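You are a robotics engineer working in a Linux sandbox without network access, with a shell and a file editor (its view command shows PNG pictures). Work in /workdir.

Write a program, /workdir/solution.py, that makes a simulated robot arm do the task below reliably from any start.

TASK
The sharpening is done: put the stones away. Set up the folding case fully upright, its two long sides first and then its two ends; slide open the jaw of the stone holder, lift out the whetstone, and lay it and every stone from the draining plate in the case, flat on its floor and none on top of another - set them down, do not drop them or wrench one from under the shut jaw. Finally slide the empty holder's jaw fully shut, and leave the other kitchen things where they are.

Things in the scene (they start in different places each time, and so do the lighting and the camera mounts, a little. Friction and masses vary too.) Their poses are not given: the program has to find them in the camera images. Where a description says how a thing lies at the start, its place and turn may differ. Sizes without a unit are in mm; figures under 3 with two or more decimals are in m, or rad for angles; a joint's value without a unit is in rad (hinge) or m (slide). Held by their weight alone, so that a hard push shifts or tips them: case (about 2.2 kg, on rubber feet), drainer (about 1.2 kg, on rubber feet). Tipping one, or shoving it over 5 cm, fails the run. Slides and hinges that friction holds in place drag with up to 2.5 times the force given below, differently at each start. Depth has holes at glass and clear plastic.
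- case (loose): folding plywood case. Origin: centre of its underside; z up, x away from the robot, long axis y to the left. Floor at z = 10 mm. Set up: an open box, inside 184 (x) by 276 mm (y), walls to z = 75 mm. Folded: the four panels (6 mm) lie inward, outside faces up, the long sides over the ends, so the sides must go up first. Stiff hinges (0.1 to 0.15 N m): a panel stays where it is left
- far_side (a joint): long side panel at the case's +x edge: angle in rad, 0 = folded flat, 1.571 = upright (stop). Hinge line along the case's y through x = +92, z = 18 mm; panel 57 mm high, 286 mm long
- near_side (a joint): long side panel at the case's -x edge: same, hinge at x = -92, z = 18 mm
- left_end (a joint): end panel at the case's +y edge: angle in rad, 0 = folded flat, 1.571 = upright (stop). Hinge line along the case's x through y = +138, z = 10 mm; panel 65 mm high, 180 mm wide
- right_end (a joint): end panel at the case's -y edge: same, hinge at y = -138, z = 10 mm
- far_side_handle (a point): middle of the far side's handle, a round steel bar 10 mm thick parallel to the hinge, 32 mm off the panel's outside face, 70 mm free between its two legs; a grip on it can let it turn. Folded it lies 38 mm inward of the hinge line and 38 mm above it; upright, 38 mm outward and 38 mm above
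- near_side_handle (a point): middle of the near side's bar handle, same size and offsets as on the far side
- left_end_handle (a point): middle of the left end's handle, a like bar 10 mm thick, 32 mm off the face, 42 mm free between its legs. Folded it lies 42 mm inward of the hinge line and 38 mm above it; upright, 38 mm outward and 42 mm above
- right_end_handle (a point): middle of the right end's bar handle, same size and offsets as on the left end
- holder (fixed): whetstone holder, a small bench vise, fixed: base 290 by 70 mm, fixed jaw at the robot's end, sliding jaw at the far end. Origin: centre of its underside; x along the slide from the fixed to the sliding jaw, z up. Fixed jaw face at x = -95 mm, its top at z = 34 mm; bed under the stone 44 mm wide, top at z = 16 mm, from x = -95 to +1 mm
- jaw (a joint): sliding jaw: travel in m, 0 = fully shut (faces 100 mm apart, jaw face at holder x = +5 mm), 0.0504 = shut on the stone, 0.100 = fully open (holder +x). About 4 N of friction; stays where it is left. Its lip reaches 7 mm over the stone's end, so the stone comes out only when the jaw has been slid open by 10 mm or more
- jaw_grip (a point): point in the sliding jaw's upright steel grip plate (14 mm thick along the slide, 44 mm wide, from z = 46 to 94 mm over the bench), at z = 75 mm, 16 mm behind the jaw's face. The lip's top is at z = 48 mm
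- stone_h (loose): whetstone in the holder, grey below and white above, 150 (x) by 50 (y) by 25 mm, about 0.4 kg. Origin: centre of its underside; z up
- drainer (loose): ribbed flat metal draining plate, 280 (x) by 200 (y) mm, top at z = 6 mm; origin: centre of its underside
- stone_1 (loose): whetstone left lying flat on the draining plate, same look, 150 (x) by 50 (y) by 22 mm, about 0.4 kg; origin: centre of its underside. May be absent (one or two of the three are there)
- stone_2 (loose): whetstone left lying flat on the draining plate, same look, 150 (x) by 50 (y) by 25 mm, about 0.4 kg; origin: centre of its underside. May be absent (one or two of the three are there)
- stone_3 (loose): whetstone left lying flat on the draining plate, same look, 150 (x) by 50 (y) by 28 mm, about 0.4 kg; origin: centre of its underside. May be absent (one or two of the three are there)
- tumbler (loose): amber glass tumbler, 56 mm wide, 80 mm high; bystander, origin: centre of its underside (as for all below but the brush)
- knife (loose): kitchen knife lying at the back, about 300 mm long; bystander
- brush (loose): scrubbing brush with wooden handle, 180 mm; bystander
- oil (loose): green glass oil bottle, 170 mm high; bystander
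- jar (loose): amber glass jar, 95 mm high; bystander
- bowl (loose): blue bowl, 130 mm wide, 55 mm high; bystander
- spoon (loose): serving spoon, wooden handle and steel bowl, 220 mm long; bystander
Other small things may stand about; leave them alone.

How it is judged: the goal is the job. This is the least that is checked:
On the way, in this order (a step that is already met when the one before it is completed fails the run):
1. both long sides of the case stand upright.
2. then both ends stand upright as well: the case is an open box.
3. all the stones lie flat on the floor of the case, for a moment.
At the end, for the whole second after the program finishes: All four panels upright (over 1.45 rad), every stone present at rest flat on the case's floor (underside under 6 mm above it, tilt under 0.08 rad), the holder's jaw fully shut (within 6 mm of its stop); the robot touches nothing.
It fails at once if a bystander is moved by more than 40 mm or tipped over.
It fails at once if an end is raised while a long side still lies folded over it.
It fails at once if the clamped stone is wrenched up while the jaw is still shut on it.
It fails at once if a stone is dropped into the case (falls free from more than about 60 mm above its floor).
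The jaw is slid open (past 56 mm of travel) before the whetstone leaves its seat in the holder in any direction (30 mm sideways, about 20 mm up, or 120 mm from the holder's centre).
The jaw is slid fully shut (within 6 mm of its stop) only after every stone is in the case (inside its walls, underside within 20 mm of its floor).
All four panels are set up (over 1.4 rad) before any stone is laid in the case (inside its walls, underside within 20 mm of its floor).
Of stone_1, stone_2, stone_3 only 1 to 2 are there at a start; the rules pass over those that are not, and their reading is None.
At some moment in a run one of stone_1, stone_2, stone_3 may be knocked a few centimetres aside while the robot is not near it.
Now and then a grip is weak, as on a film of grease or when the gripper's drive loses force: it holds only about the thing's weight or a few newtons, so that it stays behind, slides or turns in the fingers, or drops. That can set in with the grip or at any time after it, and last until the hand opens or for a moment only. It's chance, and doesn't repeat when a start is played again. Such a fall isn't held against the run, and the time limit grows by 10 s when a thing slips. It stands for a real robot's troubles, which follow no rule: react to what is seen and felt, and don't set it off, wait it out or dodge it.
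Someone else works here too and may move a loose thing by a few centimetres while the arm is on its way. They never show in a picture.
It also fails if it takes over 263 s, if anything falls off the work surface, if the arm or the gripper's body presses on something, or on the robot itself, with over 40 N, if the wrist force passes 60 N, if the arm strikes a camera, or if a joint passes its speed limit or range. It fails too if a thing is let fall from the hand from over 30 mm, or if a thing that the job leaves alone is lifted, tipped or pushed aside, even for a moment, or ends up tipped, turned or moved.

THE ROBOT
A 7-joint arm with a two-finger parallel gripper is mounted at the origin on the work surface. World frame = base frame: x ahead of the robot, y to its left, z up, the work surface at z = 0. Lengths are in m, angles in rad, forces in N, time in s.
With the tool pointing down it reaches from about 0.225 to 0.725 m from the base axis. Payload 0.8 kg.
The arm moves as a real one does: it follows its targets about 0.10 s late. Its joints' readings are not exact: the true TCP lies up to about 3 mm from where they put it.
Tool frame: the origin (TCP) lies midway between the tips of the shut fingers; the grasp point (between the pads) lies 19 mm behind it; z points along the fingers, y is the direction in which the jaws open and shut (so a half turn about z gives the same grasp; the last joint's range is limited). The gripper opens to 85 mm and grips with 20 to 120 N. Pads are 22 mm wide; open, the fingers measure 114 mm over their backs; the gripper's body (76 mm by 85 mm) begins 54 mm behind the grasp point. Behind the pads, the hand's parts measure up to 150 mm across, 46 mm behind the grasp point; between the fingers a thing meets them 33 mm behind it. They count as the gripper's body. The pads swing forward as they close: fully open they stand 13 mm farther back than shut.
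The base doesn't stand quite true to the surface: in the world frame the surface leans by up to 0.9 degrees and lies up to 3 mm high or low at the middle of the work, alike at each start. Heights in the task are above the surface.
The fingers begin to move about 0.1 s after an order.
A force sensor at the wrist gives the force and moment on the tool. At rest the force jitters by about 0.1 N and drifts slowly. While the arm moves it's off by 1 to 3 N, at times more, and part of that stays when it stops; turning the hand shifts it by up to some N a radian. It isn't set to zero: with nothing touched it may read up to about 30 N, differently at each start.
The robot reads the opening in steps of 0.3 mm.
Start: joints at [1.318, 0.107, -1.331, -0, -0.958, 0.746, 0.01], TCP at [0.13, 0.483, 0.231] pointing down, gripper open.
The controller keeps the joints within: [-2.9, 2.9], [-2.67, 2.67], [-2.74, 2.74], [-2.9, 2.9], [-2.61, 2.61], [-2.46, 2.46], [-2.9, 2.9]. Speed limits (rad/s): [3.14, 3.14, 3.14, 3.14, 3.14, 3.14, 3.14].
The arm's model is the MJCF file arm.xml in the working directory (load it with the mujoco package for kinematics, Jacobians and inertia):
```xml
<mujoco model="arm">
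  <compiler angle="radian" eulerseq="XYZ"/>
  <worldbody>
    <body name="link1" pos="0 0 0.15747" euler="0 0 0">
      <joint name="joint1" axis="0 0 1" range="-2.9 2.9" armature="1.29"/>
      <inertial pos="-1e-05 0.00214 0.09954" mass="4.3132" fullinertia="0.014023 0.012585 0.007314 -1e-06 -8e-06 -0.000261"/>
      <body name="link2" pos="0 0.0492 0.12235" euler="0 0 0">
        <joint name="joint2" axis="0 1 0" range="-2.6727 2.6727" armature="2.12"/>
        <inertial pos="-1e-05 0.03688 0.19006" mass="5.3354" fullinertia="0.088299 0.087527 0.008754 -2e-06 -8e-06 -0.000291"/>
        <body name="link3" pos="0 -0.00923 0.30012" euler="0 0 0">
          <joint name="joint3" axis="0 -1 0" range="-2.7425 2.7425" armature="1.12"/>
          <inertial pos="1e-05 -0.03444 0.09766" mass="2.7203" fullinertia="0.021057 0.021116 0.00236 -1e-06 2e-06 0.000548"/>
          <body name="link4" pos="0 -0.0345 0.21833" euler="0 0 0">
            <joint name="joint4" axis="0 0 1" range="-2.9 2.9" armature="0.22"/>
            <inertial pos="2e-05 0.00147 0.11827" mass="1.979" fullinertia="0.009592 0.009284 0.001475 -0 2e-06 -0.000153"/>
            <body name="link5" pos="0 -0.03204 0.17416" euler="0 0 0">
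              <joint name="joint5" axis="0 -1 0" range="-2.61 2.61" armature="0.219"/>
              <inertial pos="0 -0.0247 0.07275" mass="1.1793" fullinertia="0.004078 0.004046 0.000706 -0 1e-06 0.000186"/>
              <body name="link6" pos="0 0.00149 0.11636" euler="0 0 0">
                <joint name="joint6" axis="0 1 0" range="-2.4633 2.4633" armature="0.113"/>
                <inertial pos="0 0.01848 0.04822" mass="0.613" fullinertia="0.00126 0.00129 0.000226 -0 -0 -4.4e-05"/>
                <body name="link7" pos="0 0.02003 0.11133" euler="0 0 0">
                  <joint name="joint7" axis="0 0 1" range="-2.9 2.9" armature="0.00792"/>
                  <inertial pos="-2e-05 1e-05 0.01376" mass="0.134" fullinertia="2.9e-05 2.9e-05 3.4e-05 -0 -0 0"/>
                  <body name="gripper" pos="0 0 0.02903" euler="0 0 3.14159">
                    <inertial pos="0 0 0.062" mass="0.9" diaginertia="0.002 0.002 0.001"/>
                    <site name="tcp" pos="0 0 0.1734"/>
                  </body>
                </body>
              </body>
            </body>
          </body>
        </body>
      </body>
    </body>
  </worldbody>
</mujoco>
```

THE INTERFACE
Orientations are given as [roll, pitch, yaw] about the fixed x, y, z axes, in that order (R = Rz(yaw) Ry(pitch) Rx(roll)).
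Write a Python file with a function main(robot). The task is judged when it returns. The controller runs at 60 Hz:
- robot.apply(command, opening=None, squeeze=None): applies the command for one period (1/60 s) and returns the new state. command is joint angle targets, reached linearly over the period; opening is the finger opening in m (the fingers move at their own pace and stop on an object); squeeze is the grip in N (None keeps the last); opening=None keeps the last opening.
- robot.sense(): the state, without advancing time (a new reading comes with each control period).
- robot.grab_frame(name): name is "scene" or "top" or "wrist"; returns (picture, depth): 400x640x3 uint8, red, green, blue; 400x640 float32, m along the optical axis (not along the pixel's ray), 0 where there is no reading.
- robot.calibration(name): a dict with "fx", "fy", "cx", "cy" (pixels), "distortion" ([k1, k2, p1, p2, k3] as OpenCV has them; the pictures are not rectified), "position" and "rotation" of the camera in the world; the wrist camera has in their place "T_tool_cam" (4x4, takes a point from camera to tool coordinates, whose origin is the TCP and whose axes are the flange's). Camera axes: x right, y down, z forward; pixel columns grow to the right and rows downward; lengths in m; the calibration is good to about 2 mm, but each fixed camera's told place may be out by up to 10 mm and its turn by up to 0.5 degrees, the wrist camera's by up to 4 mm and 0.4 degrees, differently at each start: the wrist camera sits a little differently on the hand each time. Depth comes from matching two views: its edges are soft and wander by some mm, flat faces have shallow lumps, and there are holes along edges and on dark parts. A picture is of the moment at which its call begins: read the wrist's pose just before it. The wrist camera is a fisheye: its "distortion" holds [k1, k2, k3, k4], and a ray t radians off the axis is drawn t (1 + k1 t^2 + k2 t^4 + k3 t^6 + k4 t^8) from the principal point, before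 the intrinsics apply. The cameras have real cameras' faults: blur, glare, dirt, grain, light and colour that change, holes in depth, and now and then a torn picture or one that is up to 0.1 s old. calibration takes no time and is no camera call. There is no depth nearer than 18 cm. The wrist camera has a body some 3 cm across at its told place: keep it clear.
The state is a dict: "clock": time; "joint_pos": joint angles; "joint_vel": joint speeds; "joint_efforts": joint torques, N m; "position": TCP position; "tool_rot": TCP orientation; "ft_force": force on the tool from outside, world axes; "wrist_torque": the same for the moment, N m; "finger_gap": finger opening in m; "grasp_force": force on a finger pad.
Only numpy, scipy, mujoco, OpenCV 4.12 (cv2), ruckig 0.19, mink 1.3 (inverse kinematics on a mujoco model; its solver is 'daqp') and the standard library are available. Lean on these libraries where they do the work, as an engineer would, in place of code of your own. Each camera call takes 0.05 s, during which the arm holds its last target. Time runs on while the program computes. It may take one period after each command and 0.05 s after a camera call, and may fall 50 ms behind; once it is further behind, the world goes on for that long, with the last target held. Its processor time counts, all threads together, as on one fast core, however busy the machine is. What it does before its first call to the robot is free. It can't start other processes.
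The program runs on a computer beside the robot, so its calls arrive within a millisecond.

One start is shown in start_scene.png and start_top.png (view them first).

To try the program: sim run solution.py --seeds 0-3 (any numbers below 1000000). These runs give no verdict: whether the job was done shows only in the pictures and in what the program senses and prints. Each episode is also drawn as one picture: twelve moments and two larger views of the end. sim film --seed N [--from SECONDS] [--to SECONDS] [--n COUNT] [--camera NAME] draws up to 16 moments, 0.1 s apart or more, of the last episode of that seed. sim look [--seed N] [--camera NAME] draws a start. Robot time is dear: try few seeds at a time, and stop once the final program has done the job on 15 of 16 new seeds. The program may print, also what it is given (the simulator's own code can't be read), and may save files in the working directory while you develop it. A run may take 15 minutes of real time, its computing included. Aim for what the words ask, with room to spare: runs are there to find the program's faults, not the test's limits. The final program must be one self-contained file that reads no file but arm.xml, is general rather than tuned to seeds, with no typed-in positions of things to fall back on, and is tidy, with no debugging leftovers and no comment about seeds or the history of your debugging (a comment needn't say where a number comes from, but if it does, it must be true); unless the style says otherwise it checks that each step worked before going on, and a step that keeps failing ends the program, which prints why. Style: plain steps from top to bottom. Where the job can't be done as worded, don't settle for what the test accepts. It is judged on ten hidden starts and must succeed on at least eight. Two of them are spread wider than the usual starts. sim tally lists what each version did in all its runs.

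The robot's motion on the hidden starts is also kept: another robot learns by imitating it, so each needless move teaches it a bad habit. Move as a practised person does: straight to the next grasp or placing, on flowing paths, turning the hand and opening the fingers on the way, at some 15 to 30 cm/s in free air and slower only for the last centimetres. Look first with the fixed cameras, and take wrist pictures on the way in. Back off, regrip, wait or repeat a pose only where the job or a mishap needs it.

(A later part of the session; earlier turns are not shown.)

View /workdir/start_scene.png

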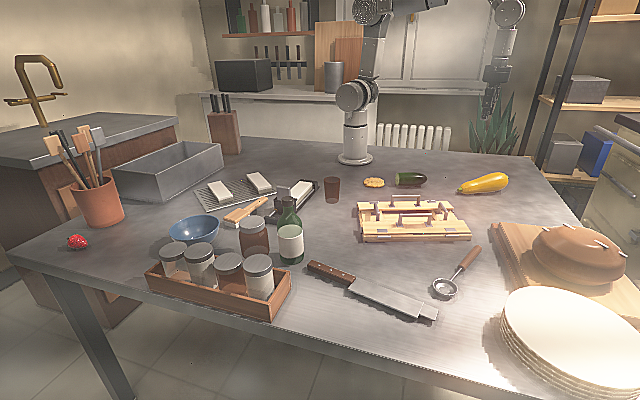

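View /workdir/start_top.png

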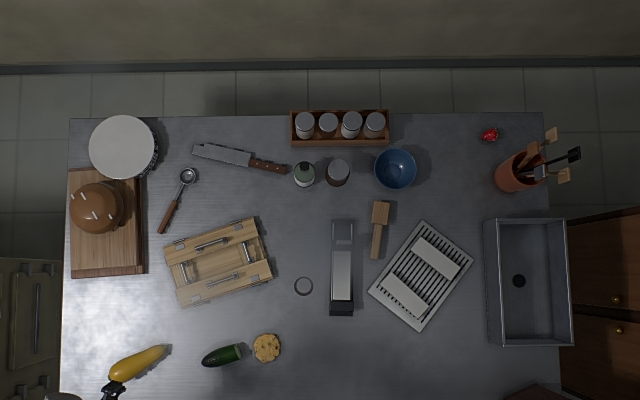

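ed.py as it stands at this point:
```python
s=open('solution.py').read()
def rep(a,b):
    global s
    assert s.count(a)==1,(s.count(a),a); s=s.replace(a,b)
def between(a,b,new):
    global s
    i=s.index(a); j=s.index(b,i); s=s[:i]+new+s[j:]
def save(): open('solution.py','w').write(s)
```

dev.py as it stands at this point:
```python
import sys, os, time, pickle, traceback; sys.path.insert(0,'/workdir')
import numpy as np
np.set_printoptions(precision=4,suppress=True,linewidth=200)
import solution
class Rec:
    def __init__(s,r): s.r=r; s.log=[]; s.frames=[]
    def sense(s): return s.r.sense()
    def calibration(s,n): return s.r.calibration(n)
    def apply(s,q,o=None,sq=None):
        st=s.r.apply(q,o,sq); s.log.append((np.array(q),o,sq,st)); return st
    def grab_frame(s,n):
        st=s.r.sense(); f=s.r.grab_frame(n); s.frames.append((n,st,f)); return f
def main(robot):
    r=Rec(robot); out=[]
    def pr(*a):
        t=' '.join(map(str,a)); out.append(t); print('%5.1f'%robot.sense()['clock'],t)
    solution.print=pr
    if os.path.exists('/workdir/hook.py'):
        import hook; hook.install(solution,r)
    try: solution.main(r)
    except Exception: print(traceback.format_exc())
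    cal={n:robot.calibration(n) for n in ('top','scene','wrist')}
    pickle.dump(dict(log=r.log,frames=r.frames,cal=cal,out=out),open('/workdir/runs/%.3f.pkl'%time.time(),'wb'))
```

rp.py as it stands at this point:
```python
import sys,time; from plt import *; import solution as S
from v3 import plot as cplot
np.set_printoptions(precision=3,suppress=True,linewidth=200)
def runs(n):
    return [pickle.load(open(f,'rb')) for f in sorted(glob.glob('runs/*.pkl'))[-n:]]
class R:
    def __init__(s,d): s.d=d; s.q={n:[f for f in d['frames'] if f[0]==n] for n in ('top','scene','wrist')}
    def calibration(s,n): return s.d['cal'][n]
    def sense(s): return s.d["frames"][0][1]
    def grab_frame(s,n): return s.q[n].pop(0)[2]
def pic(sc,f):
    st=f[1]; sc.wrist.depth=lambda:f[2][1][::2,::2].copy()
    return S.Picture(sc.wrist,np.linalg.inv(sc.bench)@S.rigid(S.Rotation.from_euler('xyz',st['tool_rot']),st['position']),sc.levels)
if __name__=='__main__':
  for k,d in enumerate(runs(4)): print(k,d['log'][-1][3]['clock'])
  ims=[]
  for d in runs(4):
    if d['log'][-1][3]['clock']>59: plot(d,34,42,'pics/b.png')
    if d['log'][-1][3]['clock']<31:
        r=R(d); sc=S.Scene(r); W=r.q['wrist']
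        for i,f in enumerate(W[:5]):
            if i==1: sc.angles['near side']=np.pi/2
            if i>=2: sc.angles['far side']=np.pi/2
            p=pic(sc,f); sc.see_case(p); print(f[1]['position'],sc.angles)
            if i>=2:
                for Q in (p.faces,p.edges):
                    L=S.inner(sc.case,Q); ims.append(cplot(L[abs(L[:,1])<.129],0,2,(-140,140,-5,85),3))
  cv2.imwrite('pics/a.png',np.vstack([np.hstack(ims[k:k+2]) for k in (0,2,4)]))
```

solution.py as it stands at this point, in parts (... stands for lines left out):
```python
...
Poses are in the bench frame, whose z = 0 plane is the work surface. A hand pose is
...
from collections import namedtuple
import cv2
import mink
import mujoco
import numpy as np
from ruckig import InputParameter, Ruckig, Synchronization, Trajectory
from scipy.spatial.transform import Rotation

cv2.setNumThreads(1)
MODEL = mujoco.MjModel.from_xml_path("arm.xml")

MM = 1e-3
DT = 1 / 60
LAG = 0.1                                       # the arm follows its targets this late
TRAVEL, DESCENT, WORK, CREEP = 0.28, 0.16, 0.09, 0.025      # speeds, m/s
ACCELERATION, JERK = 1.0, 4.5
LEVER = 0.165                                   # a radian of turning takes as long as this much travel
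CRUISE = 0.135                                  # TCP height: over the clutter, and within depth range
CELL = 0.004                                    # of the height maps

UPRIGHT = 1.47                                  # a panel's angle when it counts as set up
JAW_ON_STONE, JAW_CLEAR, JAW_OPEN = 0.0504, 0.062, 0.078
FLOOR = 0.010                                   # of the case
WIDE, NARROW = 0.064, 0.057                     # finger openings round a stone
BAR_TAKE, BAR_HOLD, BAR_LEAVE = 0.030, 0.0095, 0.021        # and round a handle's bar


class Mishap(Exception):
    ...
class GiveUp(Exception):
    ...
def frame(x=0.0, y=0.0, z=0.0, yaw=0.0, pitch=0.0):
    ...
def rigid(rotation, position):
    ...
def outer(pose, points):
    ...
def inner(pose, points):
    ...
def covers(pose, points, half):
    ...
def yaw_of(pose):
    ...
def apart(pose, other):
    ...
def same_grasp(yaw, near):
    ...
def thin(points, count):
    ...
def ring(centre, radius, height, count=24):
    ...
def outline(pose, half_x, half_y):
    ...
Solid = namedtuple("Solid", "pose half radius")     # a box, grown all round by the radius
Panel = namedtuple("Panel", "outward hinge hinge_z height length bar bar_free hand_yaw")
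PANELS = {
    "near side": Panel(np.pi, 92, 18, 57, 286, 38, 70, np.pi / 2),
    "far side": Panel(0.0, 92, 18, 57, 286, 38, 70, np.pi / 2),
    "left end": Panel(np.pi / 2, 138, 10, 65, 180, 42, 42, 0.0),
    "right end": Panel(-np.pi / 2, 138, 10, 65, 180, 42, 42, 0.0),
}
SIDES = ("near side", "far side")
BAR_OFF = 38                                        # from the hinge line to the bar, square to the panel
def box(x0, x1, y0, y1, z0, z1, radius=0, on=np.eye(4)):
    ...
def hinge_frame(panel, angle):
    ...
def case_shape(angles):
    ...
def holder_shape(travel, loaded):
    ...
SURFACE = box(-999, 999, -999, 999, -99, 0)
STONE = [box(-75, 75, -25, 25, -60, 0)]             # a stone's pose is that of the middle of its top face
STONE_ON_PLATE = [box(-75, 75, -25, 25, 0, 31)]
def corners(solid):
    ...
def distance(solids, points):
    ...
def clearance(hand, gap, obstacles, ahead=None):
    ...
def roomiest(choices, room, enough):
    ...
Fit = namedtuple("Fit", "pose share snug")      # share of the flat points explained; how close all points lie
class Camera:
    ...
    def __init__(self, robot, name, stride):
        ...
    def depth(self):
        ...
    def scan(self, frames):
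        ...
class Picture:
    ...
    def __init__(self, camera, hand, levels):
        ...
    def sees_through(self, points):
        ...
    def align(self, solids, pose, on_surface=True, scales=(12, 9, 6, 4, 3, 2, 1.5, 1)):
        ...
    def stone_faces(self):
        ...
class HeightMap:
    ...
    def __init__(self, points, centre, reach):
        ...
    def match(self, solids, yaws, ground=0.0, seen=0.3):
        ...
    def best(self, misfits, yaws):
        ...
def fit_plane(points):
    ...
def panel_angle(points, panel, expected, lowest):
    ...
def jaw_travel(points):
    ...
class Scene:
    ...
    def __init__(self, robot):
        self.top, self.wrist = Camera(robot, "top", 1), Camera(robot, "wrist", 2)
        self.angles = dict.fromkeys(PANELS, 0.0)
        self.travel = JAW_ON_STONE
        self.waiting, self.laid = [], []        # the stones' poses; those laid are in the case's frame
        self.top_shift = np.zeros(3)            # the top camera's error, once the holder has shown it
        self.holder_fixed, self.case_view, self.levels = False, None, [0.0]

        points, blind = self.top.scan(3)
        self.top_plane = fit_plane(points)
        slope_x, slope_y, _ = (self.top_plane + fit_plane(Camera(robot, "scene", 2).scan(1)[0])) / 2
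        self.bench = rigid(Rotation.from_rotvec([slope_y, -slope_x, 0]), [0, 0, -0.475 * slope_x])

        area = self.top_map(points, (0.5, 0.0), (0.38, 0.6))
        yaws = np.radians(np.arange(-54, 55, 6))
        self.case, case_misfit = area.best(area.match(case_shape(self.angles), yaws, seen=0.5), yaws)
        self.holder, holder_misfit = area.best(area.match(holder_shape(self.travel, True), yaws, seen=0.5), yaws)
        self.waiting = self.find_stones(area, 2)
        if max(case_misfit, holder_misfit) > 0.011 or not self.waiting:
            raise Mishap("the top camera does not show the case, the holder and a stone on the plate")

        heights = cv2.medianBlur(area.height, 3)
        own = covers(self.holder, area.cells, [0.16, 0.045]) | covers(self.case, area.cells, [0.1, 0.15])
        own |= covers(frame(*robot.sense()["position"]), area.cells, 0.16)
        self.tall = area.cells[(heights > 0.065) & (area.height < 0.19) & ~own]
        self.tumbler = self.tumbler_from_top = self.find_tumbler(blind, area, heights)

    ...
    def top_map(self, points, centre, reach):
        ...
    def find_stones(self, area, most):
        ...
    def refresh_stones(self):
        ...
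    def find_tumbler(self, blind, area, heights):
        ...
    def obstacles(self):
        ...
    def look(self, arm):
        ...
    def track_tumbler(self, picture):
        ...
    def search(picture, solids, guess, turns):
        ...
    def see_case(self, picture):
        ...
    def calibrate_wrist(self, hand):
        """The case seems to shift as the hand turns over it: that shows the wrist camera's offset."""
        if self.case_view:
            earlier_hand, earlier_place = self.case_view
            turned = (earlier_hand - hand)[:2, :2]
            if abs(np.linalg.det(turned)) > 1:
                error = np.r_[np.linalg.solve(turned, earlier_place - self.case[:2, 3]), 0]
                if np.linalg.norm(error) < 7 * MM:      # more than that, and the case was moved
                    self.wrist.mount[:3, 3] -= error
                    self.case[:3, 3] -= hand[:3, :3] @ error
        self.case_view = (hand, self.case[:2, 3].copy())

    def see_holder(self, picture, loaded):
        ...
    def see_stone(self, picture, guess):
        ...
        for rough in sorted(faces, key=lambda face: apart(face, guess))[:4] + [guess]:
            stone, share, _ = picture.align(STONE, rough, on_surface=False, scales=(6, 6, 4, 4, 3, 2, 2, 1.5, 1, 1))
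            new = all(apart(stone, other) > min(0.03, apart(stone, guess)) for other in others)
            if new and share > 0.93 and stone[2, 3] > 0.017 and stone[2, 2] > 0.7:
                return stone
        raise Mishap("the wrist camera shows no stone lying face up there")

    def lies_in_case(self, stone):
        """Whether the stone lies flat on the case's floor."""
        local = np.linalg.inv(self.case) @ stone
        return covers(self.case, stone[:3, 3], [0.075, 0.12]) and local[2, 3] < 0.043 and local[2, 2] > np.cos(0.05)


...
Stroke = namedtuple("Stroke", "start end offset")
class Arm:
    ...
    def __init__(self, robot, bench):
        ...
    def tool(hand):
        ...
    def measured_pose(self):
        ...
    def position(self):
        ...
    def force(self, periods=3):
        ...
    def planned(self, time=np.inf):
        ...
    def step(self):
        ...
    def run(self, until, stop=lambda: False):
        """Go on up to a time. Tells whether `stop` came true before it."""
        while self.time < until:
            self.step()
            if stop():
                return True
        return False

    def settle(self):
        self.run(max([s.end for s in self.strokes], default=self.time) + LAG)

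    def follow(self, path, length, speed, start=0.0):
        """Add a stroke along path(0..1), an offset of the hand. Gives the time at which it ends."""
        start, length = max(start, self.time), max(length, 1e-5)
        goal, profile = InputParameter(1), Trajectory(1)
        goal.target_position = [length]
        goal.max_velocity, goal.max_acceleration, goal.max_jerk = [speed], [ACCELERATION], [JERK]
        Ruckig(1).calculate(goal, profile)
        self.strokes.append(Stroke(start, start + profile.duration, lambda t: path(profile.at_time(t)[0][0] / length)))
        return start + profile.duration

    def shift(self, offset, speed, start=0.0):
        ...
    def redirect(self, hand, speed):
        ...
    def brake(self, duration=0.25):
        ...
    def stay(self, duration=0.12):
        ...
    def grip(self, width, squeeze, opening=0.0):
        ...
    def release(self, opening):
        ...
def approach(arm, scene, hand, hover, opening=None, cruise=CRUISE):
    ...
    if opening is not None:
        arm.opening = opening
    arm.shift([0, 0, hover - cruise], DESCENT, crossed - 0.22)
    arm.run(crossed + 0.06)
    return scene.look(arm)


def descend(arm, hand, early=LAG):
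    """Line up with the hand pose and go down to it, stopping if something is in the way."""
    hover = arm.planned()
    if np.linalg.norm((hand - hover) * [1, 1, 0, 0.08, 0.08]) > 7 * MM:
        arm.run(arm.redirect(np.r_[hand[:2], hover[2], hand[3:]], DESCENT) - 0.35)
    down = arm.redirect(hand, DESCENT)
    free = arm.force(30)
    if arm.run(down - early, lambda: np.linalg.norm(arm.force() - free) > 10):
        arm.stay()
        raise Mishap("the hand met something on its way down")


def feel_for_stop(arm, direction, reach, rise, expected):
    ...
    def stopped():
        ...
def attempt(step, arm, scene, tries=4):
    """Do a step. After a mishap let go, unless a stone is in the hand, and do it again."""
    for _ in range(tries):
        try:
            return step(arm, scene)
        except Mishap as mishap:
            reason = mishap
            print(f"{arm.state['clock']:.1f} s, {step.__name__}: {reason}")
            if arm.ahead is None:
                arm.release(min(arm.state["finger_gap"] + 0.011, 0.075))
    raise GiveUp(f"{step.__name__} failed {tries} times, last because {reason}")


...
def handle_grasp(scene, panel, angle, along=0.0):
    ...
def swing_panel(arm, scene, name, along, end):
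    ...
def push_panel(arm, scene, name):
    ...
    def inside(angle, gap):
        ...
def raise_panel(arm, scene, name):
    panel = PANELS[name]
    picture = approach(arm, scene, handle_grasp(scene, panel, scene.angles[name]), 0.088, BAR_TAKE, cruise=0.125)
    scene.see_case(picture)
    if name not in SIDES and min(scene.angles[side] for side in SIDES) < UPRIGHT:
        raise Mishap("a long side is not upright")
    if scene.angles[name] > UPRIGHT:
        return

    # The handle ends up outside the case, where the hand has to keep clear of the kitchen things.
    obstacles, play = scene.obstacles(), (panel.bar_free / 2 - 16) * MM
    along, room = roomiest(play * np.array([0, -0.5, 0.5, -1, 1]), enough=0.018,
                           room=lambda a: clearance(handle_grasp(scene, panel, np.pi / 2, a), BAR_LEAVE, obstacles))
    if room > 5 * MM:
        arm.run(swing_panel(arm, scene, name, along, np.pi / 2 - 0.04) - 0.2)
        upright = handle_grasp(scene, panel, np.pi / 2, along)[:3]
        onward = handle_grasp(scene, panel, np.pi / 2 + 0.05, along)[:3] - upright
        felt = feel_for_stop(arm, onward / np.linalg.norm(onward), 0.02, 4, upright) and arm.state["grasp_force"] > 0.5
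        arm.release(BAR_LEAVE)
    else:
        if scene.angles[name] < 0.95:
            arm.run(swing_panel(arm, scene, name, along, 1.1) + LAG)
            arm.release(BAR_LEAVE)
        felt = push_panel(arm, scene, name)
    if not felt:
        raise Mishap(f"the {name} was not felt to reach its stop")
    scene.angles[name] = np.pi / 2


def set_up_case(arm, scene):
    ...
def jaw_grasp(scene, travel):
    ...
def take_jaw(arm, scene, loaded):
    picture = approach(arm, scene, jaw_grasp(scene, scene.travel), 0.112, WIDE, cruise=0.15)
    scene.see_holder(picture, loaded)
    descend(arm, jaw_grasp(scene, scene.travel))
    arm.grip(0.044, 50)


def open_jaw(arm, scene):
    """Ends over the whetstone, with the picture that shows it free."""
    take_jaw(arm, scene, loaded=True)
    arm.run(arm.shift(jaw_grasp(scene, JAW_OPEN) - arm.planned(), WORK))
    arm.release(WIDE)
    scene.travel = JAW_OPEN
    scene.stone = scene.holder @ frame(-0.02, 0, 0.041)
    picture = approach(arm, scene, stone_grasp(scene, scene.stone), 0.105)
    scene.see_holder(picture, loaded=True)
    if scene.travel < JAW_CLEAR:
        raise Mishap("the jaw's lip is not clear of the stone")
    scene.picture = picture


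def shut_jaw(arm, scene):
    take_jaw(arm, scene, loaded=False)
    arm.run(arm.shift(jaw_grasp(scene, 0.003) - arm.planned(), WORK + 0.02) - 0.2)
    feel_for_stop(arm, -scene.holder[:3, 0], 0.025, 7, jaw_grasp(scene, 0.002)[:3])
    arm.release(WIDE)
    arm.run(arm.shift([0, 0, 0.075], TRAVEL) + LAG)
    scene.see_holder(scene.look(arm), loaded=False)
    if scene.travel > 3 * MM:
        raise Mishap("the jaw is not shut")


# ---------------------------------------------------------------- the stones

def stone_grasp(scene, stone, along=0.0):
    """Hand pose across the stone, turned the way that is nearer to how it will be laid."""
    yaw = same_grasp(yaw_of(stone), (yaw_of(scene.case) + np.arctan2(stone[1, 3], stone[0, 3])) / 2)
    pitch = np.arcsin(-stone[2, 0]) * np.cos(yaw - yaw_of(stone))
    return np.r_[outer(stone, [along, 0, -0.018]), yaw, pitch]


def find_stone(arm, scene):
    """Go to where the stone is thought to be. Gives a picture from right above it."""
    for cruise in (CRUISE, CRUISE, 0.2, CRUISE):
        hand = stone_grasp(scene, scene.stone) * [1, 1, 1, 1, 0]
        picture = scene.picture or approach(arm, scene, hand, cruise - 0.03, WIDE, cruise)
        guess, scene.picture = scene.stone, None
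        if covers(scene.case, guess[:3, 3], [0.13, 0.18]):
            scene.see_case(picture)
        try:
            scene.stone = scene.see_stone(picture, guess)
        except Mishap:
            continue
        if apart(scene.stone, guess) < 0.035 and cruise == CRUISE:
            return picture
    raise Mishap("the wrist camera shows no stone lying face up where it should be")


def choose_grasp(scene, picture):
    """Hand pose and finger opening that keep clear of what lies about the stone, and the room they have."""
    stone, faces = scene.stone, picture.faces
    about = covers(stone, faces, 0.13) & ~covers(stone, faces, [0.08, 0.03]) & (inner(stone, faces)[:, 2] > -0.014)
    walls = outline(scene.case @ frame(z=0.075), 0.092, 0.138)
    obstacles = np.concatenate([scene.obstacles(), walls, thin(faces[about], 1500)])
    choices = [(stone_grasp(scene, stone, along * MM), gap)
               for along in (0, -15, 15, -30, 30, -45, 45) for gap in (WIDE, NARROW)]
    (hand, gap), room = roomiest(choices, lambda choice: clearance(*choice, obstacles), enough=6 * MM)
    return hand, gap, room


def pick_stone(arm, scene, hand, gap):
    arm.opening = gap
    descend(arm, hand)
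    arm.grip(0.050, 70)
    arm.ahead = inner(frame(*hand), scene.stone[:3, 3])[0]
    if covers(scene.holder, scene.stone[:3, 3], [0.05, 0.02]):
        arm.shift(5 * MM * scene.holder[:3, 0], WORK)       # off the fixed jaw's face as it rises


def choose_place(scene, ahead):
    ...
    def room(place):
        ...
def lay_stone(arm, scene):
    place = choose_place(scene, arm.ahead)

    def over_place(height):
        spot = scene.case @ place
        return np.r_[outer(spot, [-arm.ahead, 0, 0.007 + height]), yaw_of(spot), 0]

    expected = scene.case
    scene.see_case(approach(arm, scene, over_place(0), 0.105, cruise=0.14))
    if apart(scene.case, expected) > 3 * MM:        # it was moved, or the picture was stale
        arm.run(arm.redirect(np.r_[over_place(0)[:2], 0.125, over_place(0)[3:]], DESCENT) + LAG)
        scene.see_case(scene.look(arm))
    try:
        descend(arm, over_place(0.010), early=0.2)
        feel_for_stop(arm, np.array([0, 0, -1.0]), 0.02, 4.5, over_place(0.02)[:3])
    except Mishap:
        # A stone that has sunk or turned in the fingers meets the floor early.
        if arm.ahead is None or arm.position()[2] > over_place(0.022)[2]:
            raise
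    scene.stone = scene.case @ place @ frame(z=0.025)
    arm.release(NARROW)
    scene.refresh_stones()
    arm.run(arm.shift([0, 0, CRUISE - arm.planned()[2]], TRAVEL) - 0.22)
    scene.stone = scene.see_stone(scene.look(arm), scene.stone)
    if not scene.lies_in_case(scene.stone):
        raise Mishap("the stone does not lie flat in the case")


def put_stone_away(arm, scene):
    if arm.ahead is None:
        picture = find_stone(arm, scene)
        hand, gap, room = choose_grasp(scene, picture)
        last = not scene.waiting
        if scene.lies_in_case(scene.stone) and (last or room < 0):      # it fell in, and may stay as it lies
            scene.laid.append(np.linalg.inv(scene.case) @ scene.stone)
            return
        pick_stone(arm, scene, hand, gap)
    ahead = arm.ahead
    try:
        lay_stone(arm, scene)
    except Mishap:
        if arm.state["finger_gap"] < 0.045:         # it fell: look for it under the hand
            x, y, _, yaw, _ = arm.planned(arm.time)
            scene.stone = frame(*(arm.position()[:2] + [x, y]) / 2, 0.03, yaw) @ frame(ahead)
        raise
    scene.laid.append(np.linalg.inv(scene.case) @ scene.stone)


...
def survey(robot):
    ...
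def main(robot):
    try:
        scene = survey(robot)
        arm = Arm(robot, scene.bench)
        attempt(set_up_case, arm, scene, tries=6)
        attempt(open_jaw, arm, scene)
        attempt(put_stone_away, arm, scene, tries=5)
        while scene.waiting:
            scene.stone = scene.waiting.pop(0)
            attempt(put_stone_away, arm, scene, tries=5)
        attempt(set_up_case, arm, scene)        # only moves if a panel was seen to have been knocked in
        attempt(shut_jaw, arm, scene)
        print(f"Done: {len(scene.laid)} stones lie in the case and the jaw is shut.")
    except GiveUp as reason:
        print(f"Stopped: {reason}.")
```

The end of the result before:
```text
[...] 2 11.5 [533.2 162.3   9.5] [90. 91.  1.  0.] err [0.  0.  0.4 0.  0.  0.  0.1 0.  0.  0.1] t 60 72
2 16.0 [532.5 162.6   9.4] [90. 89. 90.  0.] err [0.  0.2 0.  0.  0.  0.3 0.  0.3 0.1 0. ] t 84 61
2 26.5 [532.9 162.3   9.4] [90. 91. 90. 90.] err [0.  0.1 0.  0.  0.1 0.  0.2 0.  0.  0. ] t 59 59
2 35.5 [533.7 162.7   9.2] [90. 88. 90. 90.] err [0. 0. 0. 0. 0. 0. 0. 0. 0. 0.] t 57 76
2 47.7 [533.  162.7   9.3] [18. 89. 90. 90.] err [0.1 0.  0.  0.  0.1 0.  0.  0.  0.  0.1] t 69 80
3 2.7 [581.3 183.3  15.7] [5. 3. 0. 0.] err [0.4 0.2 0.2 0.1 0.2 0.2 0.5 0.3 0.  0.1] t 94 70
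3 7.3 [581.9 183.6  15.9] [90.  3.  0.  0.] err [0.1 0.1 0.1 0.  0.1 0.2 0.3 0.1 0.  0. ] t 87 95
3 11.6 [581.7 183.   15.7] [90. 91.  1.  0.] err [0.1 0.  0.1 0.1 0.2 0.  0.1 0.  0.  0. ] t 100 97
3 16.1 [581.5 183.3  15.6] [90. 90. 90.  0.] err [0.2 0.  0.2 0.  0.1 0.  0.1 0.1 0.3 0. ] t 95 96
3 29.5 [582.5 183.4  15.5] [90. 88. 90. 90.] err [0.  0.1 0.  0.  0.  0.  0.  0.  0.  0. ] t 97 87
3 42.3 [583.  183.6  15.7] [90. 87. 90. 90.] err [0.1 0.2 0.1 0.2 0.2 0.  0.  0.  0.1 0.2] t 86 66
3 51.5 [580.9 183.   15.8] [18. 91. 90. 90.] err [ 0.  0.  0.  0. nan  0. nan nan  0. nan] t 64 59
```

```bash
cd /workdir; python - <<'E'
from ed import *
rep("< 7 * MM:      # more","< 9 * MM:      # more")
rep("0.28, 0.16, 0.09, 0.025","0.28, 0.18, 0.09, 0.025")
rep("0.0504, 0.062, 0.078","0.0504, 0.062, 0.080")
rep("""        self.top_shift = np.zeros(3) ""","""        self.stone = None                       # the one being put away
        self.top_shift = np.zeros(3) """)
rep("def descend(",'''def look_again(arm, scene, hand, height):
    """The thing is not where it was expected: move over it, and take a picture from there."""
    arm.run(arm.redirect(np.r_[hand[:2], height, hand[3:]], DESCENT))
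    return scene.look(arm)


def descend(''')
rep("""    scene.see_case(picture)
    if name not in""","""    expected = scene.case
    scene.see_case(picture)
    if not scene.steady or apart(scene.case, expected) > 8 * MM:
        scene.see_case(look_again(arm, scene, handle_grasp(scene, panel, scene.angles[name]), 0.095))
    if name not in""")
rep("""    picture = approach(arm, scene, handle_grasp(scene, panel, scene.angles[name]), 0.088, BAR_TAKE, cruise=0.125)
    expected = scene.case
    scene.see_case(picture)
    if not scene.steady or apart""","""    expected, first = scene.case, scene.case_view is None
    scene.see_case(approach(arm, scene, handle_grasp(scene, panel, scene.angles[name]), 0.088, BAR_TAKE, cruise=0.125))
    if first or apart""")
between("def open_jaw","def shut_jaw",'''def open_jaw(arm, scene):
    """That the lip is clear is checked in the picture taken over the whetstone, before it is gripped."""
    take_jaw(arm, scene, loaded=True)
    arm.run(arm.shift(jaw_grasp(scene, JAW_OPEN) - arm.planned(), WORK) + 0.05)
    arm.release(WIDE)
    scene.travel = JAW_OPEN


''')
between("def stone_grasp","def pick_stone",'''def stone_grasp(stone, near_yaw, along=0.0):
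    """Hand pose across the stone."""
    yaw = same_grasp(yaw_of(stone), near_yaw)
    pitch = np.arcsin(-stone[2, 0]) * np.cos(yaw - yaw_of(stone))
    return np.r_[outer(stone, [along, 0, -0.018]), yaw, pitch]


def find_stone(arm, scene):
    """Go over the stone and measure it. Gives the picture."""
    guess = scene.stone
    easy_yaw = (yaw_of(scene.case) + np.arctan2(guess[1, 3], guess[0, 3])) / 2
    hand = stone_grasp(guess, easy_yaw) * [1, 1, 1, 1, 0]
    picture = approach(arm, scene, hand, 0.105, WIDE)
    if scene.in_holder(guess):
        scene.see_holder(picture, loaded=True)
        if scene.travel < JAW_CLEAR:
            raise Mishap("the jaw's lip is not clear of the stone")
    if covers(scene.case, guess[:3, 3], [0.1, 0.145]):
        scene.see_case(picture)
    try:
        scene.stone = scene.see_stone(picture, guess)
        if apart(scene.stone, guess) < 0.035:
            return picture
    except Mishap:
        scene.stone = scene.see_stone(look_again(arm, scene, hand, 0.22), guess)        # a wider view
    picture = look_again(arm, scene, stone_grasp(scene.stone, hand[3]) * [1, 1, 1, 1, 0], 0.115)
    scene.stone = scene.see_stone(picture, scene.stone)
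    return picture


def choose_grasp(arm, scene, picture):
    """Hand pose and finger opening that keep clear of what lies about the stone, and the room they have."""
    stone, faces = scene.stone, picture.faces
    about = covers(stone, faces, 0.13) & ~covers(stone, faces, [0.08, 0.03]) & (inner(stone, faces)[:, 2] > -0.014)
    walls = outline(scene.case @ frame(z=0.075), 0.092, 0.138)
    obstacles = np.concatenate([scene.obstacles(), walls, thin(faces[about], 1500)])
    choices = [(stone_grasp(stone, arm.planned()[3], along * MM), gap)
               for along in (0, -15, 15, -30, 30, -45, 45) for gap in (WIDE, NARROW)]
    (hand, gap), room = roomiest(choices, lambda choice: clearance(*choice, obstacles), enough=6 * MM)
    return hand, gap, room


''')
rep("if covers(scene.holder, scene.stone[:3, 3], [0.05, 0.02]):","if scene.in_holder(scene.stone):")
rep("    def lies_in_case",'''    def in_holder(self, stone):
        return covers(self.holder @ frame(-0.02), stone[:3, 3], [0.02, 0.015])

    def lies_in_case''')
rep("""        arm.run(arm.redirect(np.r_[over_place(0)[:2], 0.125, over_place(0)[3:]], DESCENT) + LAG)
        scene.see_case(scene.look(arm))""","""        scene.see_case(look_again(arm, scene, over_place(0), 0.115))""")
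rep("""    if arm.ahead is None:
        picture = find""","""    if scene.travel < JAW_CLEAR:
        open_jaw(arm, scene)
    if arm.ahead is None:
        picture = find""")
rep("choose_grasp(scene, picture)\n        last","choose_grasp(arm, scene, picture)\n        last")
rep("""        attempt(open_jaw, arm, scene)
""","""        attempt(open_jaw, arm, scene)
        scene.stone = scene.holder @ frame(-0.02, 0, 0.041)
""")
between("    def settle","    def follow","")
save()
E
cat > go.sh <<'E'
sim run ${2:-dev.py} --seeds $1 > last.txt; cat last.txt >> all.txt; grep -v "drawn, picture" last.txt | cut -c1-170 | sed 's/(forces smoothed over 0.04 s; joint_speed as a share of its limit)//'
E
bash go.sh 2,11,12,13
```

```text
seed 2: ran (54.39 s, 0.31 s of it while the program computed)
  peaks : {'wrist_N': 23.79, 'joint_speed': 0.61}; upsets: ['case was moved 19 mm at 1.9 s', 'stone_3 kn
  printed:
      2.5     see_case [500.1 229.4  -1.6] [-0.2 -0.1 14.1] 0.98 [3. 4. 0. 0.]
      3.1     see_case [500.2 229.7  -1.8] [-0.2 -0.1 14.1] 0.99 [4. 5. 0. 0.]
      3.1     roomiest -1 #3
      6.5     see_case [500.7 229.9  -1.9] [-0.2 -0.1 14.1] 0.99 [59.  5.  0.  0.]
      8.6     feel_for_stop True 1.2 gf 3.6
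     10.0     see_case [499.5 229.8  -2.4] [-0.1 -0.1 14.1] 0.99 [90.  5.  0.  0.]
     14.2     see_case [497.2 232.1  -1.7] [-0.5  0.4 14.1] 1.0 [90. 90.  0.  0.]
     18.6     see_case [497.2 232.1  -2.5] [-0.5  0.3 14.1] 1.0 [90. 90. 90.  0.]
     22.5     see_holder [463.9  -5.   -1.2] [-0.5  0.2 -3.4] 1.0 travel 51.8 mount [76.  20.5] tumb [-190.  -11.] [-158.  171.]
     25.6     see_holder [463.9  -5.   -1.2] [-0.5  0.2 -3.4] 1.0 travel 66.4 mount [76.  20.5] tumb [-190.  -11.] [-158.  171.]
     25.6     see_stone [446.9  -3.6  39.6] [  0.8  -0.2 177. ] 1.0 off 3 in=False
     25.6     roomiest 10 #0
     26.5     roomiest 6 #0
     28.8     see_case [497.8 232.2  -1.9] [-0.5  0.4 13.9] 1.0 [90. 88. 90. 90.]
     30.1     feel_for_stop True 19.0 gf 78.8
     31.1     see_stone [-0.2 71.5 34.9] [-0.1 -0.   0.3] 1.0 off 1 in=True
     33.5     see_stone [ 377.2 -189.7   31.1] [   0.5   -0.3 -130.6] 1.0 off 6 in=False
     34.7     roomiest 3 #1
     37.4     see_case [498.5 232.5  -2.2] [-0.5  0.4 14. ] 1.0 [90. 87. 90. 90.]
     38.7     feel_for_stop True 19.0 gf 77.4
     39.7     see_stone [ 0.4  0.5 35. ] [   0.3    0.1 -180. ] 1.0 off 1 in=True
     42.2     see_stone [ 503.5 -307.5   34. ] [-0.7  0.2 41.7] 1.0 off 4 in=False
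     43.2     roomiest 3 #2
     46.0     see_case [498.1 232.4  -2.5] [-0.4  0.4 14.2] 1.0 [90. 88. 90. 90.]
     47.2     feel_for_stop True 16.0 gf 77.7
     48.1     see_stone [  1.  -70.9  37.8] [-0.4 -0.2  0. ] 1.0 off 1 in=True
     49.4     see_holder [463.9  -5.   -1.2] [-0.5  0.2 -3.4] 1.0 travel 72.6 mount [76.  20.5] tumb [-191.  -11.] [-158.  171.]
     51.9     feel_for_stop True 0.4 gf 59.0
     53.0     see_holder [463.9  -5.   -1.2] [-0.5  0.2 -3.4] 1.0 travel 1.0 mount [76.  20.5] tumb [-191.  -11.] [-158.  171.]
     53.0 Done: 3 stones lie in the case and the jaw is shut.
seed 11: ran (46.85 s, 0.33 s of it while the program computed)
  peaks : {'wrist_N': 22.07, 'joint_speed': 0.61}; upsets: ['stone_1 knocked at 28.3 s']
  printed:
      2.6     see_case [551.1 230.1   0.5] [-0.  -0.8  7.5] 0.99 [1. 1. 0. 0.]
      3.2     see_case [550.6 230.3   0.2] [ 0.1 -0.7  7.5] 0.99 [1. 2. 0. 0.]
      7.5     see_case [552.1 230.1  -0.5] [ 0.1 -0.6  7.5] 0.99 [90.  2.  0.  0.]
     11.7     see_case [549.4 233.3   0.4] [-0.4 -0.   7.5] 1.0 [90. 90.  1.  1.]
     16.1     see_case [548.8 232.6  -1. ] [-0.3 -0.1  7.3] 1.0 [89. 90. 90.  1.]
     20.2     see_holder [435.5 -60.4  -1.4] [ -0.3  -0.1 -10.3] 1.0 travel 50.4 mount [76.6 20. ] tumb [-110. -166.] [  4. 117.]
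     23.3     see_holder [435.5 -60.4  -1.4] [ -0.3  -0.1 -10.3] 1.0 travel 69.8 mount [76.6 20. ] tumb [-108. -173.] [  8. 111.]
     23.3     see_stone [417.7 -57.4  39.3] [  0.7   0.1 170.6] 1.0 off 2 in=False
     23.3     roomiest 20 #0
     24.2     roomiest 16 #0
     24.6 24.6 s, put_stone_away: the grip slipped
     25.8     see_holder [435.5 -60.4  -1.4] [ -0.3  -0.1 -10.3] 1.0 travel 68.1 mount [76.6 20. ] tumb [-108. -173.] [  8. 111.]
     25.8     see_stone [417.5 -58.4  39.2] [  0.4   0.1 170.9] 1.0 off 4 in=False
     25.8     roomiest 21 #0
     26.7     roomiest 16 #0
     29.1     see_case [548.5 232.8   0.1] [-0.4 -0.   7.5] 1.0 [89. 91. 89. 89.]
     30.4     feel_for_stop True 19.1 gf 78.1
     31.4     see_stone [-0.9 45.1 34.8] [  0.2   0.1 179.5] 1.0 off 1 in=True
     34.0     see_stone [ 390.3 -272.8   26.2] [ -0.1   0.3 -98.9] 1.0 off 1 in=False
     35.1     roomiest 16 #1
     38.0     see_case [547.6 232.6  -0.6] [-0.3 -0.   7.5] 1.0 [89. 92. 89. 90.]
     39.4     feel_for_stop True 22.0 gf 77.8
     40.3     see_stone [  0.5 -44.8  31.8] [  0.4   0.1 179.9] 1.0 off 0 in=True
     41.9     see_holder [435.5 -60.4  -1.4] [ -0.3  -0.1 -10.3] 1.0 travel 75.0 mount [76.6 20. ] tumb [-107. -167.] [  7. 117.]
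     44.3     feel_for_stop True 0.2 gf 57.5
     45.4     see_holder [435.5 -60.4  -1.4] [ -0.3  -0.1 -10.3] 1.0 travel 1.0 mount [76.6 20. ] tumb [-107. -169.] [  8. 114.]
     45.4 Done: 2 stones lie in the case and the jaw is shut.
seed 12: ran (45.53 s, 0.49 s of it while the program computed)
  peaks : {'wrist_N': 18.78, 'joint_speed': 0.63}; upsets: ['stone_1 knocked at 10.5 s']
  printed:
      2.5     see_case [445.4 249.2   2.3] [0.1 0.4 9.7] 0.98 [3. 1. 0. 0.]
      3.1     see_case [445.4 249.1   2.1] [0.  0.5 9.5] 0.98 [3. 2. 0. 0.]
      7.3     see_case [445.8 249.2   2.4] [-0.   0.5  9.6] 0.99 [90.  2.  0.  0.]
     11.6     see_case [446.1 247.7   1.9] [0.  0.6 9.6] 1.0 [90. 90.  1.  0.]
     16.1     see_case [445.7 248.6   2.4] [0.1 0.5 9.6] 1.0 [90. 90. 90.  0.]
     20.4     see_holder [ 462.5 -148.5    1.8] [ 0.   0.5 -9.6] 1.0 travel 50.8 mount [71.6 22.2] tumb [-123. -159.] [-147.  198.]
     23.4     see_holder [ 462.5 -148.5    1.8] [ 0.   0.5 -9.6] 1.0 travel 64.2 mount [71.6 22.2] tumb [-123. -159.] [-147.  198.]
     23.4     see_stone [ 445.8 -147.    42.8] [ -0.2   0.5 -10.2] 1.0 off 3 in=False
     24.3     roomiest 16 #0
     27.0     see_case [445.5 248.1   2. ] [0.2 0.5 9.6] 1.0 [90. 91. 90. 90.]
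     28.2     feel_for_stop True 18.7 gf 76.5
     29.2     see_stone [-1.  45.2 34.9] [-0.6 -0.  -0. ] 1.0 off 1 in=True
     32.1     see_stone [ 575.6 -339.7   29.3] [  0.7  -0.4 134.3] 1.0 off 5 in=False
     33.1     roomiest 16 #1
     36.2     see_case [444.9 248.2   2.2] [0.2 0.5 9.6] 1.0 [90. 92. 90. 90.]
     37.6     feel_for_stop True 21.6 gf 76.4
     38.5     see_stone [ -0.2 -44.6  32. ] [  0.4   0.1 179.7] 1.0 off 0 in=True
     40.5     see_holder [ 462.5 -148.5    1.8] [ 0.   0.5 -9.6] 1.0 travel 75.9 mount [71.6 22.2] tumb [-123. -162.] [-147.  195.]
     43.0     feel_for_stop True 0.2 gf 58.0
     44.1     see_holder [ 462.5 -148.5    1.8] [ 0.   0.5 -9.6] 1.0 travel 1.0 mount [71.6 22.2] tumb [-123. -162.] [-147.  195.]
     44.1 Done: 2 stones lie in the case and the jaw is shut.
seed 13: ran (45.1 s, 0.37 s of it while the program computed)
  peaks : {'wrist_N': 21.1, 'joint_speed': 0.63}; upsets: ['case was moved 32 mm at 1.5 s']
  printed:
      2.4     see_case [442.5 228.8   1.8] [ 0.3  0.3 10.8] 0.99 [5. 3. 0. 0.]
      3.1     see_case [442.6 228.8   1.7] [ 0.4  0.1 10.9] 0.98 [6. 3. 0. 0.]
      7.5     see_case [443.1 229.1   1. ] [ 0.4  0.1 11. ] 0.99 [90.  3.  0.  0.]
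     11.6     see_case [440.1 227.8   1.6] [-0.2  0.3 10.9] 1.0 [90. 91.  1.  0.]
     15.9     see_case [439.7 228.4   0.9] [-0.2  0.2 10.9] 1.0 [90. 91. 90.  0.]
     15.9     roomiest 11 #4
     20.1     see_holder [ 478.3 -112.2    0.2] [ -0.2   0.3 -11.4] 1.0 travel 51.5 mount [72.4 19. ] tumb [ -47. -216.] [-67. 109.]
     23.2     see_holder [ 478.3 -112.2    0.2] [ -0.2   0.3 -11.4] 1.0 travel 66.7 mount [72.4 19. ] tumb [ -48. -219.] [-66. 106.]
     23.2     see_stone [ 461.7 -108.5   41.4] [  1.   -0.3 168.9] 1.0 off 3 in=False
     23.2     roomiest 24 #0
     24.1     roomiest 16 #0
     26.6     see_case [441.  228.2   1.4] [-0.1  0.3 10.7] 1.0 [90. 88. 90. 90.]
     27.9     feel_for_stop True 18.9 gf 77.7
     28.9     see_stone [-0.2 45.6 34.9] [  0.3   0.1 179.5] 1.0 off 1 in=True
     31.8     see_stone [ 517.5 -359.6   31.1] [ -0.8   0.2 -32.7] 1.0 off 3 in=False
     33.0     roomiest 16 #1
     36.1     see_case [442.8 228.6   1. ] [-0.1  0.3 10.8] 1.0 [90. 86. 90. 90.]
     37.4     feel_for_stop True 18.8 gf 77.0
     38.3     see_stone [ -0.1 -44.4  35. ] [   0.5    0.1 -179.9] 1.0 off 1 in=True
     40.2     see_holder [ 478.3 -112.2    0.2] [ -0.2   0.3 -11.4] 1.0 travel 74.1 mount [72.4 19. ] tumb [ -50. -218.] [-66. 106.]
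     42.6     feel_for_stop True -0.3 gf 57.4
     43.7     see_holder [ 478.3 -112.2    0.2] [ -0.2   0.3 -11.4] 1.0 travel 1.5 mount [72.4 19. ] tumb [ -50. -218.] [-66. 106.]
     43.7 Done: 2 stones lie in the case and the jaw is shut.
4 run
```

```bash
cd /workdir; cat > jw.py <<'E'
from rp import *
for d in runs(4):
    r=R(d); sc=S.Scene(r); W=r.q['wrist']; k=0
    for f in W:
        L=S.inner(sc.holder,f[1]['position'])
        if abs(L[1])<.03 and abs(L[0])<.13:
            p=pic(sc,f); sc.see_holder(p,k<2); P=S.inner(sc.holder,p.faces); j=P[(np.abs(P - [0.06, 0, 0.0715]) < [0.08, 0.033, 0.0255]).all(1)]; b=j[j[:,2]<.051]
            print('%.1f'%f[1]['clock'],'hand x %.0f'%(L[0]*1e3),np.percentile(j[:,0],[1,99])*1e3,np.percentile(b[:,0],[1,99])*1e3,len(j),'%.1f'%(sc.travel*1e3)); k+=1
    print()
E
python jw.py
cat > fault.py <<'E'
import numpy as np
def install(S,rec):
    rng=np.random.default_rng(); st=dict(t=None,n=0,done=set())
    lay=S.lay_stone; app=rec.apply
    def lay2(arm,scene):
        k=len(scene.laid)
        if k not in st['done']:
            st['done'].add(k); dist=np.linalg.norm(arm.planned()[:2]-scene.case[:2,3])
            st['t']=rec.sense()['clock']+rng.uniform(.5,dist/.28+1.5)
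        return lay(arm,scene)
    def apply(q,o=None,sq=None):
        c=rec.sense()['clock']
        if st['t'] and c>st['t']:
            if st['n']==0: S.print('INJECT drop at',rec.sense()['position'])
            st['n']+=1; o=0.052
            if st['n']>9: st.update(t=None,n=0)
        return app(q,o,sq)
    S.lay_stone=lay2; rec.apply=apply
E
python - <<'E'
from ed import *
rep("expected, first = scene.case, scene.case_view is None","expected = scene.case")
rep("if first or apart","if apart")
save()
s=open('dev.py').read()
s=s.replace("    cal={","    r.grab_frame('top'); r.grab_frame('scene')\n    cal={")
open('dev.py','w').write(s)
E
bash go.sh 14-17 | grep -vE "see_case|see_holder|feel_for"
```

```text
20.3 hand x 68 [53.396 79.706] [52.509 79.855] 622 51.1
23.3 hand x -23 [74.565 96.781] [74.565 96.781] 673 64.3
40.5 hand x 80 [ 78.777 103.709] [ 77.674 103.833] 597 76.1
44.0 hand x 15 [ 3.225 29.331] [ 2.082 29.424] 656 1.2

20.1 hand x 68 [54.528 79.52 ] [53.357 79.728] 609 51.5
23.1 hand x -22 [73.501 98.412] [73.501 98.412] 641 66.7
40.1 hand x 83 [ 76.535 102.108] [ 75.861 102.105] 639 74.2
43.6 hand x 16 [ 3.825 29.516] [ 2.447 29.892] 639 1.6

22.5 hand x 70 [54.561 79.903] [53.797 79.966] 610 51.7
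25.6 hand x -18 [72.535 97.404] [72.535 97.404] 812 66.1
49.4 hand x 89 [ 75.099 100.968] [ 74.624 100.977] 641 72.4
52.9 hand x 20 [ 3.108 29.231] [ 2.265 29.206] 683 0.8

20.1 hand x 70 [52.604 79.3  ] [51.452 79.737] 639 50.5
23.2 hand x -16 [ 73.611 101.857] [ 73.611 101.857] 856 70.0
seed 14: ran (36.24 s, 0.38 s of it while the program computed)
  peaks : {'wrist_N': 14.43, 'joint_speed': 0.61}; upsets: ['stone_1 knocked at 20.2 s']
  printed:
     23.0     see_stone [435.8  13.1  40.3] [-0.5  0.  -3. ] 1.0 off 4 in=False
     23.9     roomiest 16 #0
     24.9 INJECT drop at [0.4458 0.0711 0.1405]
     25.3 25.3 s, put_stone_away: the grip slipped
     27.6 27.5 s, put_stone_away: the wrist camera shows no stone lying face up there
     29.9 29.9 s, put_stone_away: the wrist camera shows no stone lying face up there
     32.2 32.2 s, put_stone_away: the wrist camera shows no stone lying face up there
     34.6 34.5 s, put_stone_away: the wrist camera shows no stone lying face up there
     34.7 Stopped: put_stone_away failed 5 times, last because the wrist camera shows no stone lying face up there.
seed 15: ran (50.11 s, 0.49 s of it while the program computed)
  peaks : {'wrist_N': 48.06, 'joint_speed': 0.61}; upsets: ['stone_2 knocked at 29.6 s']
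  printed:
     23.6     see_stone [ 536.7 -102.    43.2] [  0.4  -0.4 172.7] 1.0 off 3 in=False
     23.6     roomiest 9 #1
     24.5     roomiest 16 #0
     26.5 INJECT drop at [0.5343 0.2297 0.1404]
     26.8 26.8 s, put_stone_away: the grip slipped
     27.7     see_stone [-8.8 13.7 35. ] [ 0.1 -0.1 -2.9] 1.0 off 14 in=True
     28.9     roomiest 16 #0
     32.4     see_stone [ 1.1 45.7 34.9] [   0.3    0.  -179.2] 1.0 off 1 in=True
     35.5     see_stone [ 388.  -345.5   34.3] [  0.3  -0.2 112.4] 1.0 off 7 in=False
     36.7     roomiest 16 #1
     38.9 INJECT drop at [0.4805 0.0153 0.1413]
     39.2 39.2 s, put_stone_away: the grip slipped
     40.3     see_stone [501.  106.   26.3] [ -0.1   0.2 -21.9] 1.0 off 15 in=False
     40.3     roomiest -18 #12
     41.4 41.4 s, put_stone_away: the hand met something on its way down
     42.8     see_stone [501.  105.1  26.3] [  0.5  -0.3 159. ] 1.0 off 1 in=False
     42.8     roomiest -17 #2
     43.7 43.7 s, put_stone_away: the hand met something on its way down
     44.9     see_stone [501.6 104.7  26.3] [ -0.5   0.4 -21.2] 1.0 off 1 in=False
     44.9     roomiest -18 #12
     46.0 46.0 s, put_stone_away: the hand met something on its way down
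     47.4     see_stone [501.  105.1  26.3] [  0.7  -0.3 158.6] 1.0 off 1 in=False
     47.4     roomiest -18 #6
     48.4 48.4 s, put_stone_away: the hand met something on its way down
     48.6 Stopped: put_stone_away failed 5 times, last because the hand met something on its way down.
seed 16: ran (46.6 s, 0.42 s of it while the program computed)
  peaks : {'wrist_N': 20.84, 'joint_speed': 0.62}; upsets: ['case was moved 20 mm at 1.7 s']
  printed:
     23.3     see_stone [587.  -78.3  41.6] [-0.4  0.2 -1.5] 1.0 off 4 in=False
     24.3     roomiest 16 #0
     26.4 INJECT drop at [0.4826 0.2354 0.1384]
     26.8 26.8 s, put_stone_away: the grip slipped
     28.1     see_stone [ 5.4 48.  35. ] [-0.4 -0.1  0.3] 1.0 off 5 in=True
     28.1     roomiest 24 #0
     29.0     roomiest 16 #0
     32.5     see_stone [-0.4 45.6 35. ] [  0.2   0.1 179.8] 1.0 off 1 in=True
     34.8     see_stone [ 369.1 -230.    31.9] [   0.3   -0.1 -156.9] 1.0 off 2 in=False
     36.0     roomiest 16 #1
     38.2 INJECT drop at [0.4903 0.1169 0.1389]
     38.6 38.6 s, put_stone_away: the grip slipped
     39.6     see_stone [  1.1 -18.7  35.1] [   0.5    0.1 -179.6] 1.0 off 27 in=True
     39.6     roomiest -2 #13
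     45.1 Done: 2 stones lie in the case and the jaw is shut.
seed 17: ran (51.03 s, 0.28 s of it while the program computed)
  peaks : {'wrist_N': 17.19, 'joint_speed': 0.62}; upsets: ['stone_3 knocked at 20.2 s']
  printed:
     15.5     roomiest 13 #4
     22.7     see_stone [534.  -37.6  43. ] [  0.5   0.  177.6] 1.0 off 2 in=False
     23.6     roomiest 16 #0
     25.6 INJECT drop at [0.4297 0.2722 0.1394]
     26.0 26.0 s, put_stone_away: the grip slipped
     26.6     see_stone [-9.5 33.8 34.9] [   0.3    0.1 -175.1] 1.0 off 14 in=True
     27.8     roomiest 16 #0
     31.3     see_stone [ 1.2 45.7 34.8] [   0.2   -0.1 -179.7] 1.0 off 1 in=True
     34.3     see_stone [ 411.9 -332.1   36.7] [ -0.5  -0.  -58.3] 1.0 off 4 in=False
     35.3     roomiest 16 #1
     37.2 INJECT drop at [ 0.4259 -0.0367  0.143 ]
     37.6 37.6 s, put_stone_away: the grip slipped
     38.6     see_stone [428.5  40.2  30. ] [ -0.2   0.  172.1] 1.0 off 29 in=False
     38.6     roomiest -1 #12
     40.1     roomiest 16 #1
     44.0     see_stone [ -1.8 -44.   37.7] [   0.5   -0.  -180. ] 1.0 off 2 in=True
     49.6 Done: 2 stones lie in the case and the jaw is shut.
4 run
Traceback (most recent call last):
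  File "/workdir/jw.py", line 7, in <module>
    p=pic(sc,f); sc.see_holder(p,k<2); P=S.inner(sc.holder,p.faces); j=P[(np.abs(P - [0.06, 0, 0.0715]) < [0.08, 0.033, 0.0255]).all(1)]; b=j[j[:,2]<.051]
                 ~~~~~~~~~~~~~^^^^^^^
  File "/workdir/solution.py", line 523, in see_holder
    raise Mishap("the wrist camera does not show the holder")
solution.Mishap: the wrist camera does not show the holder
```

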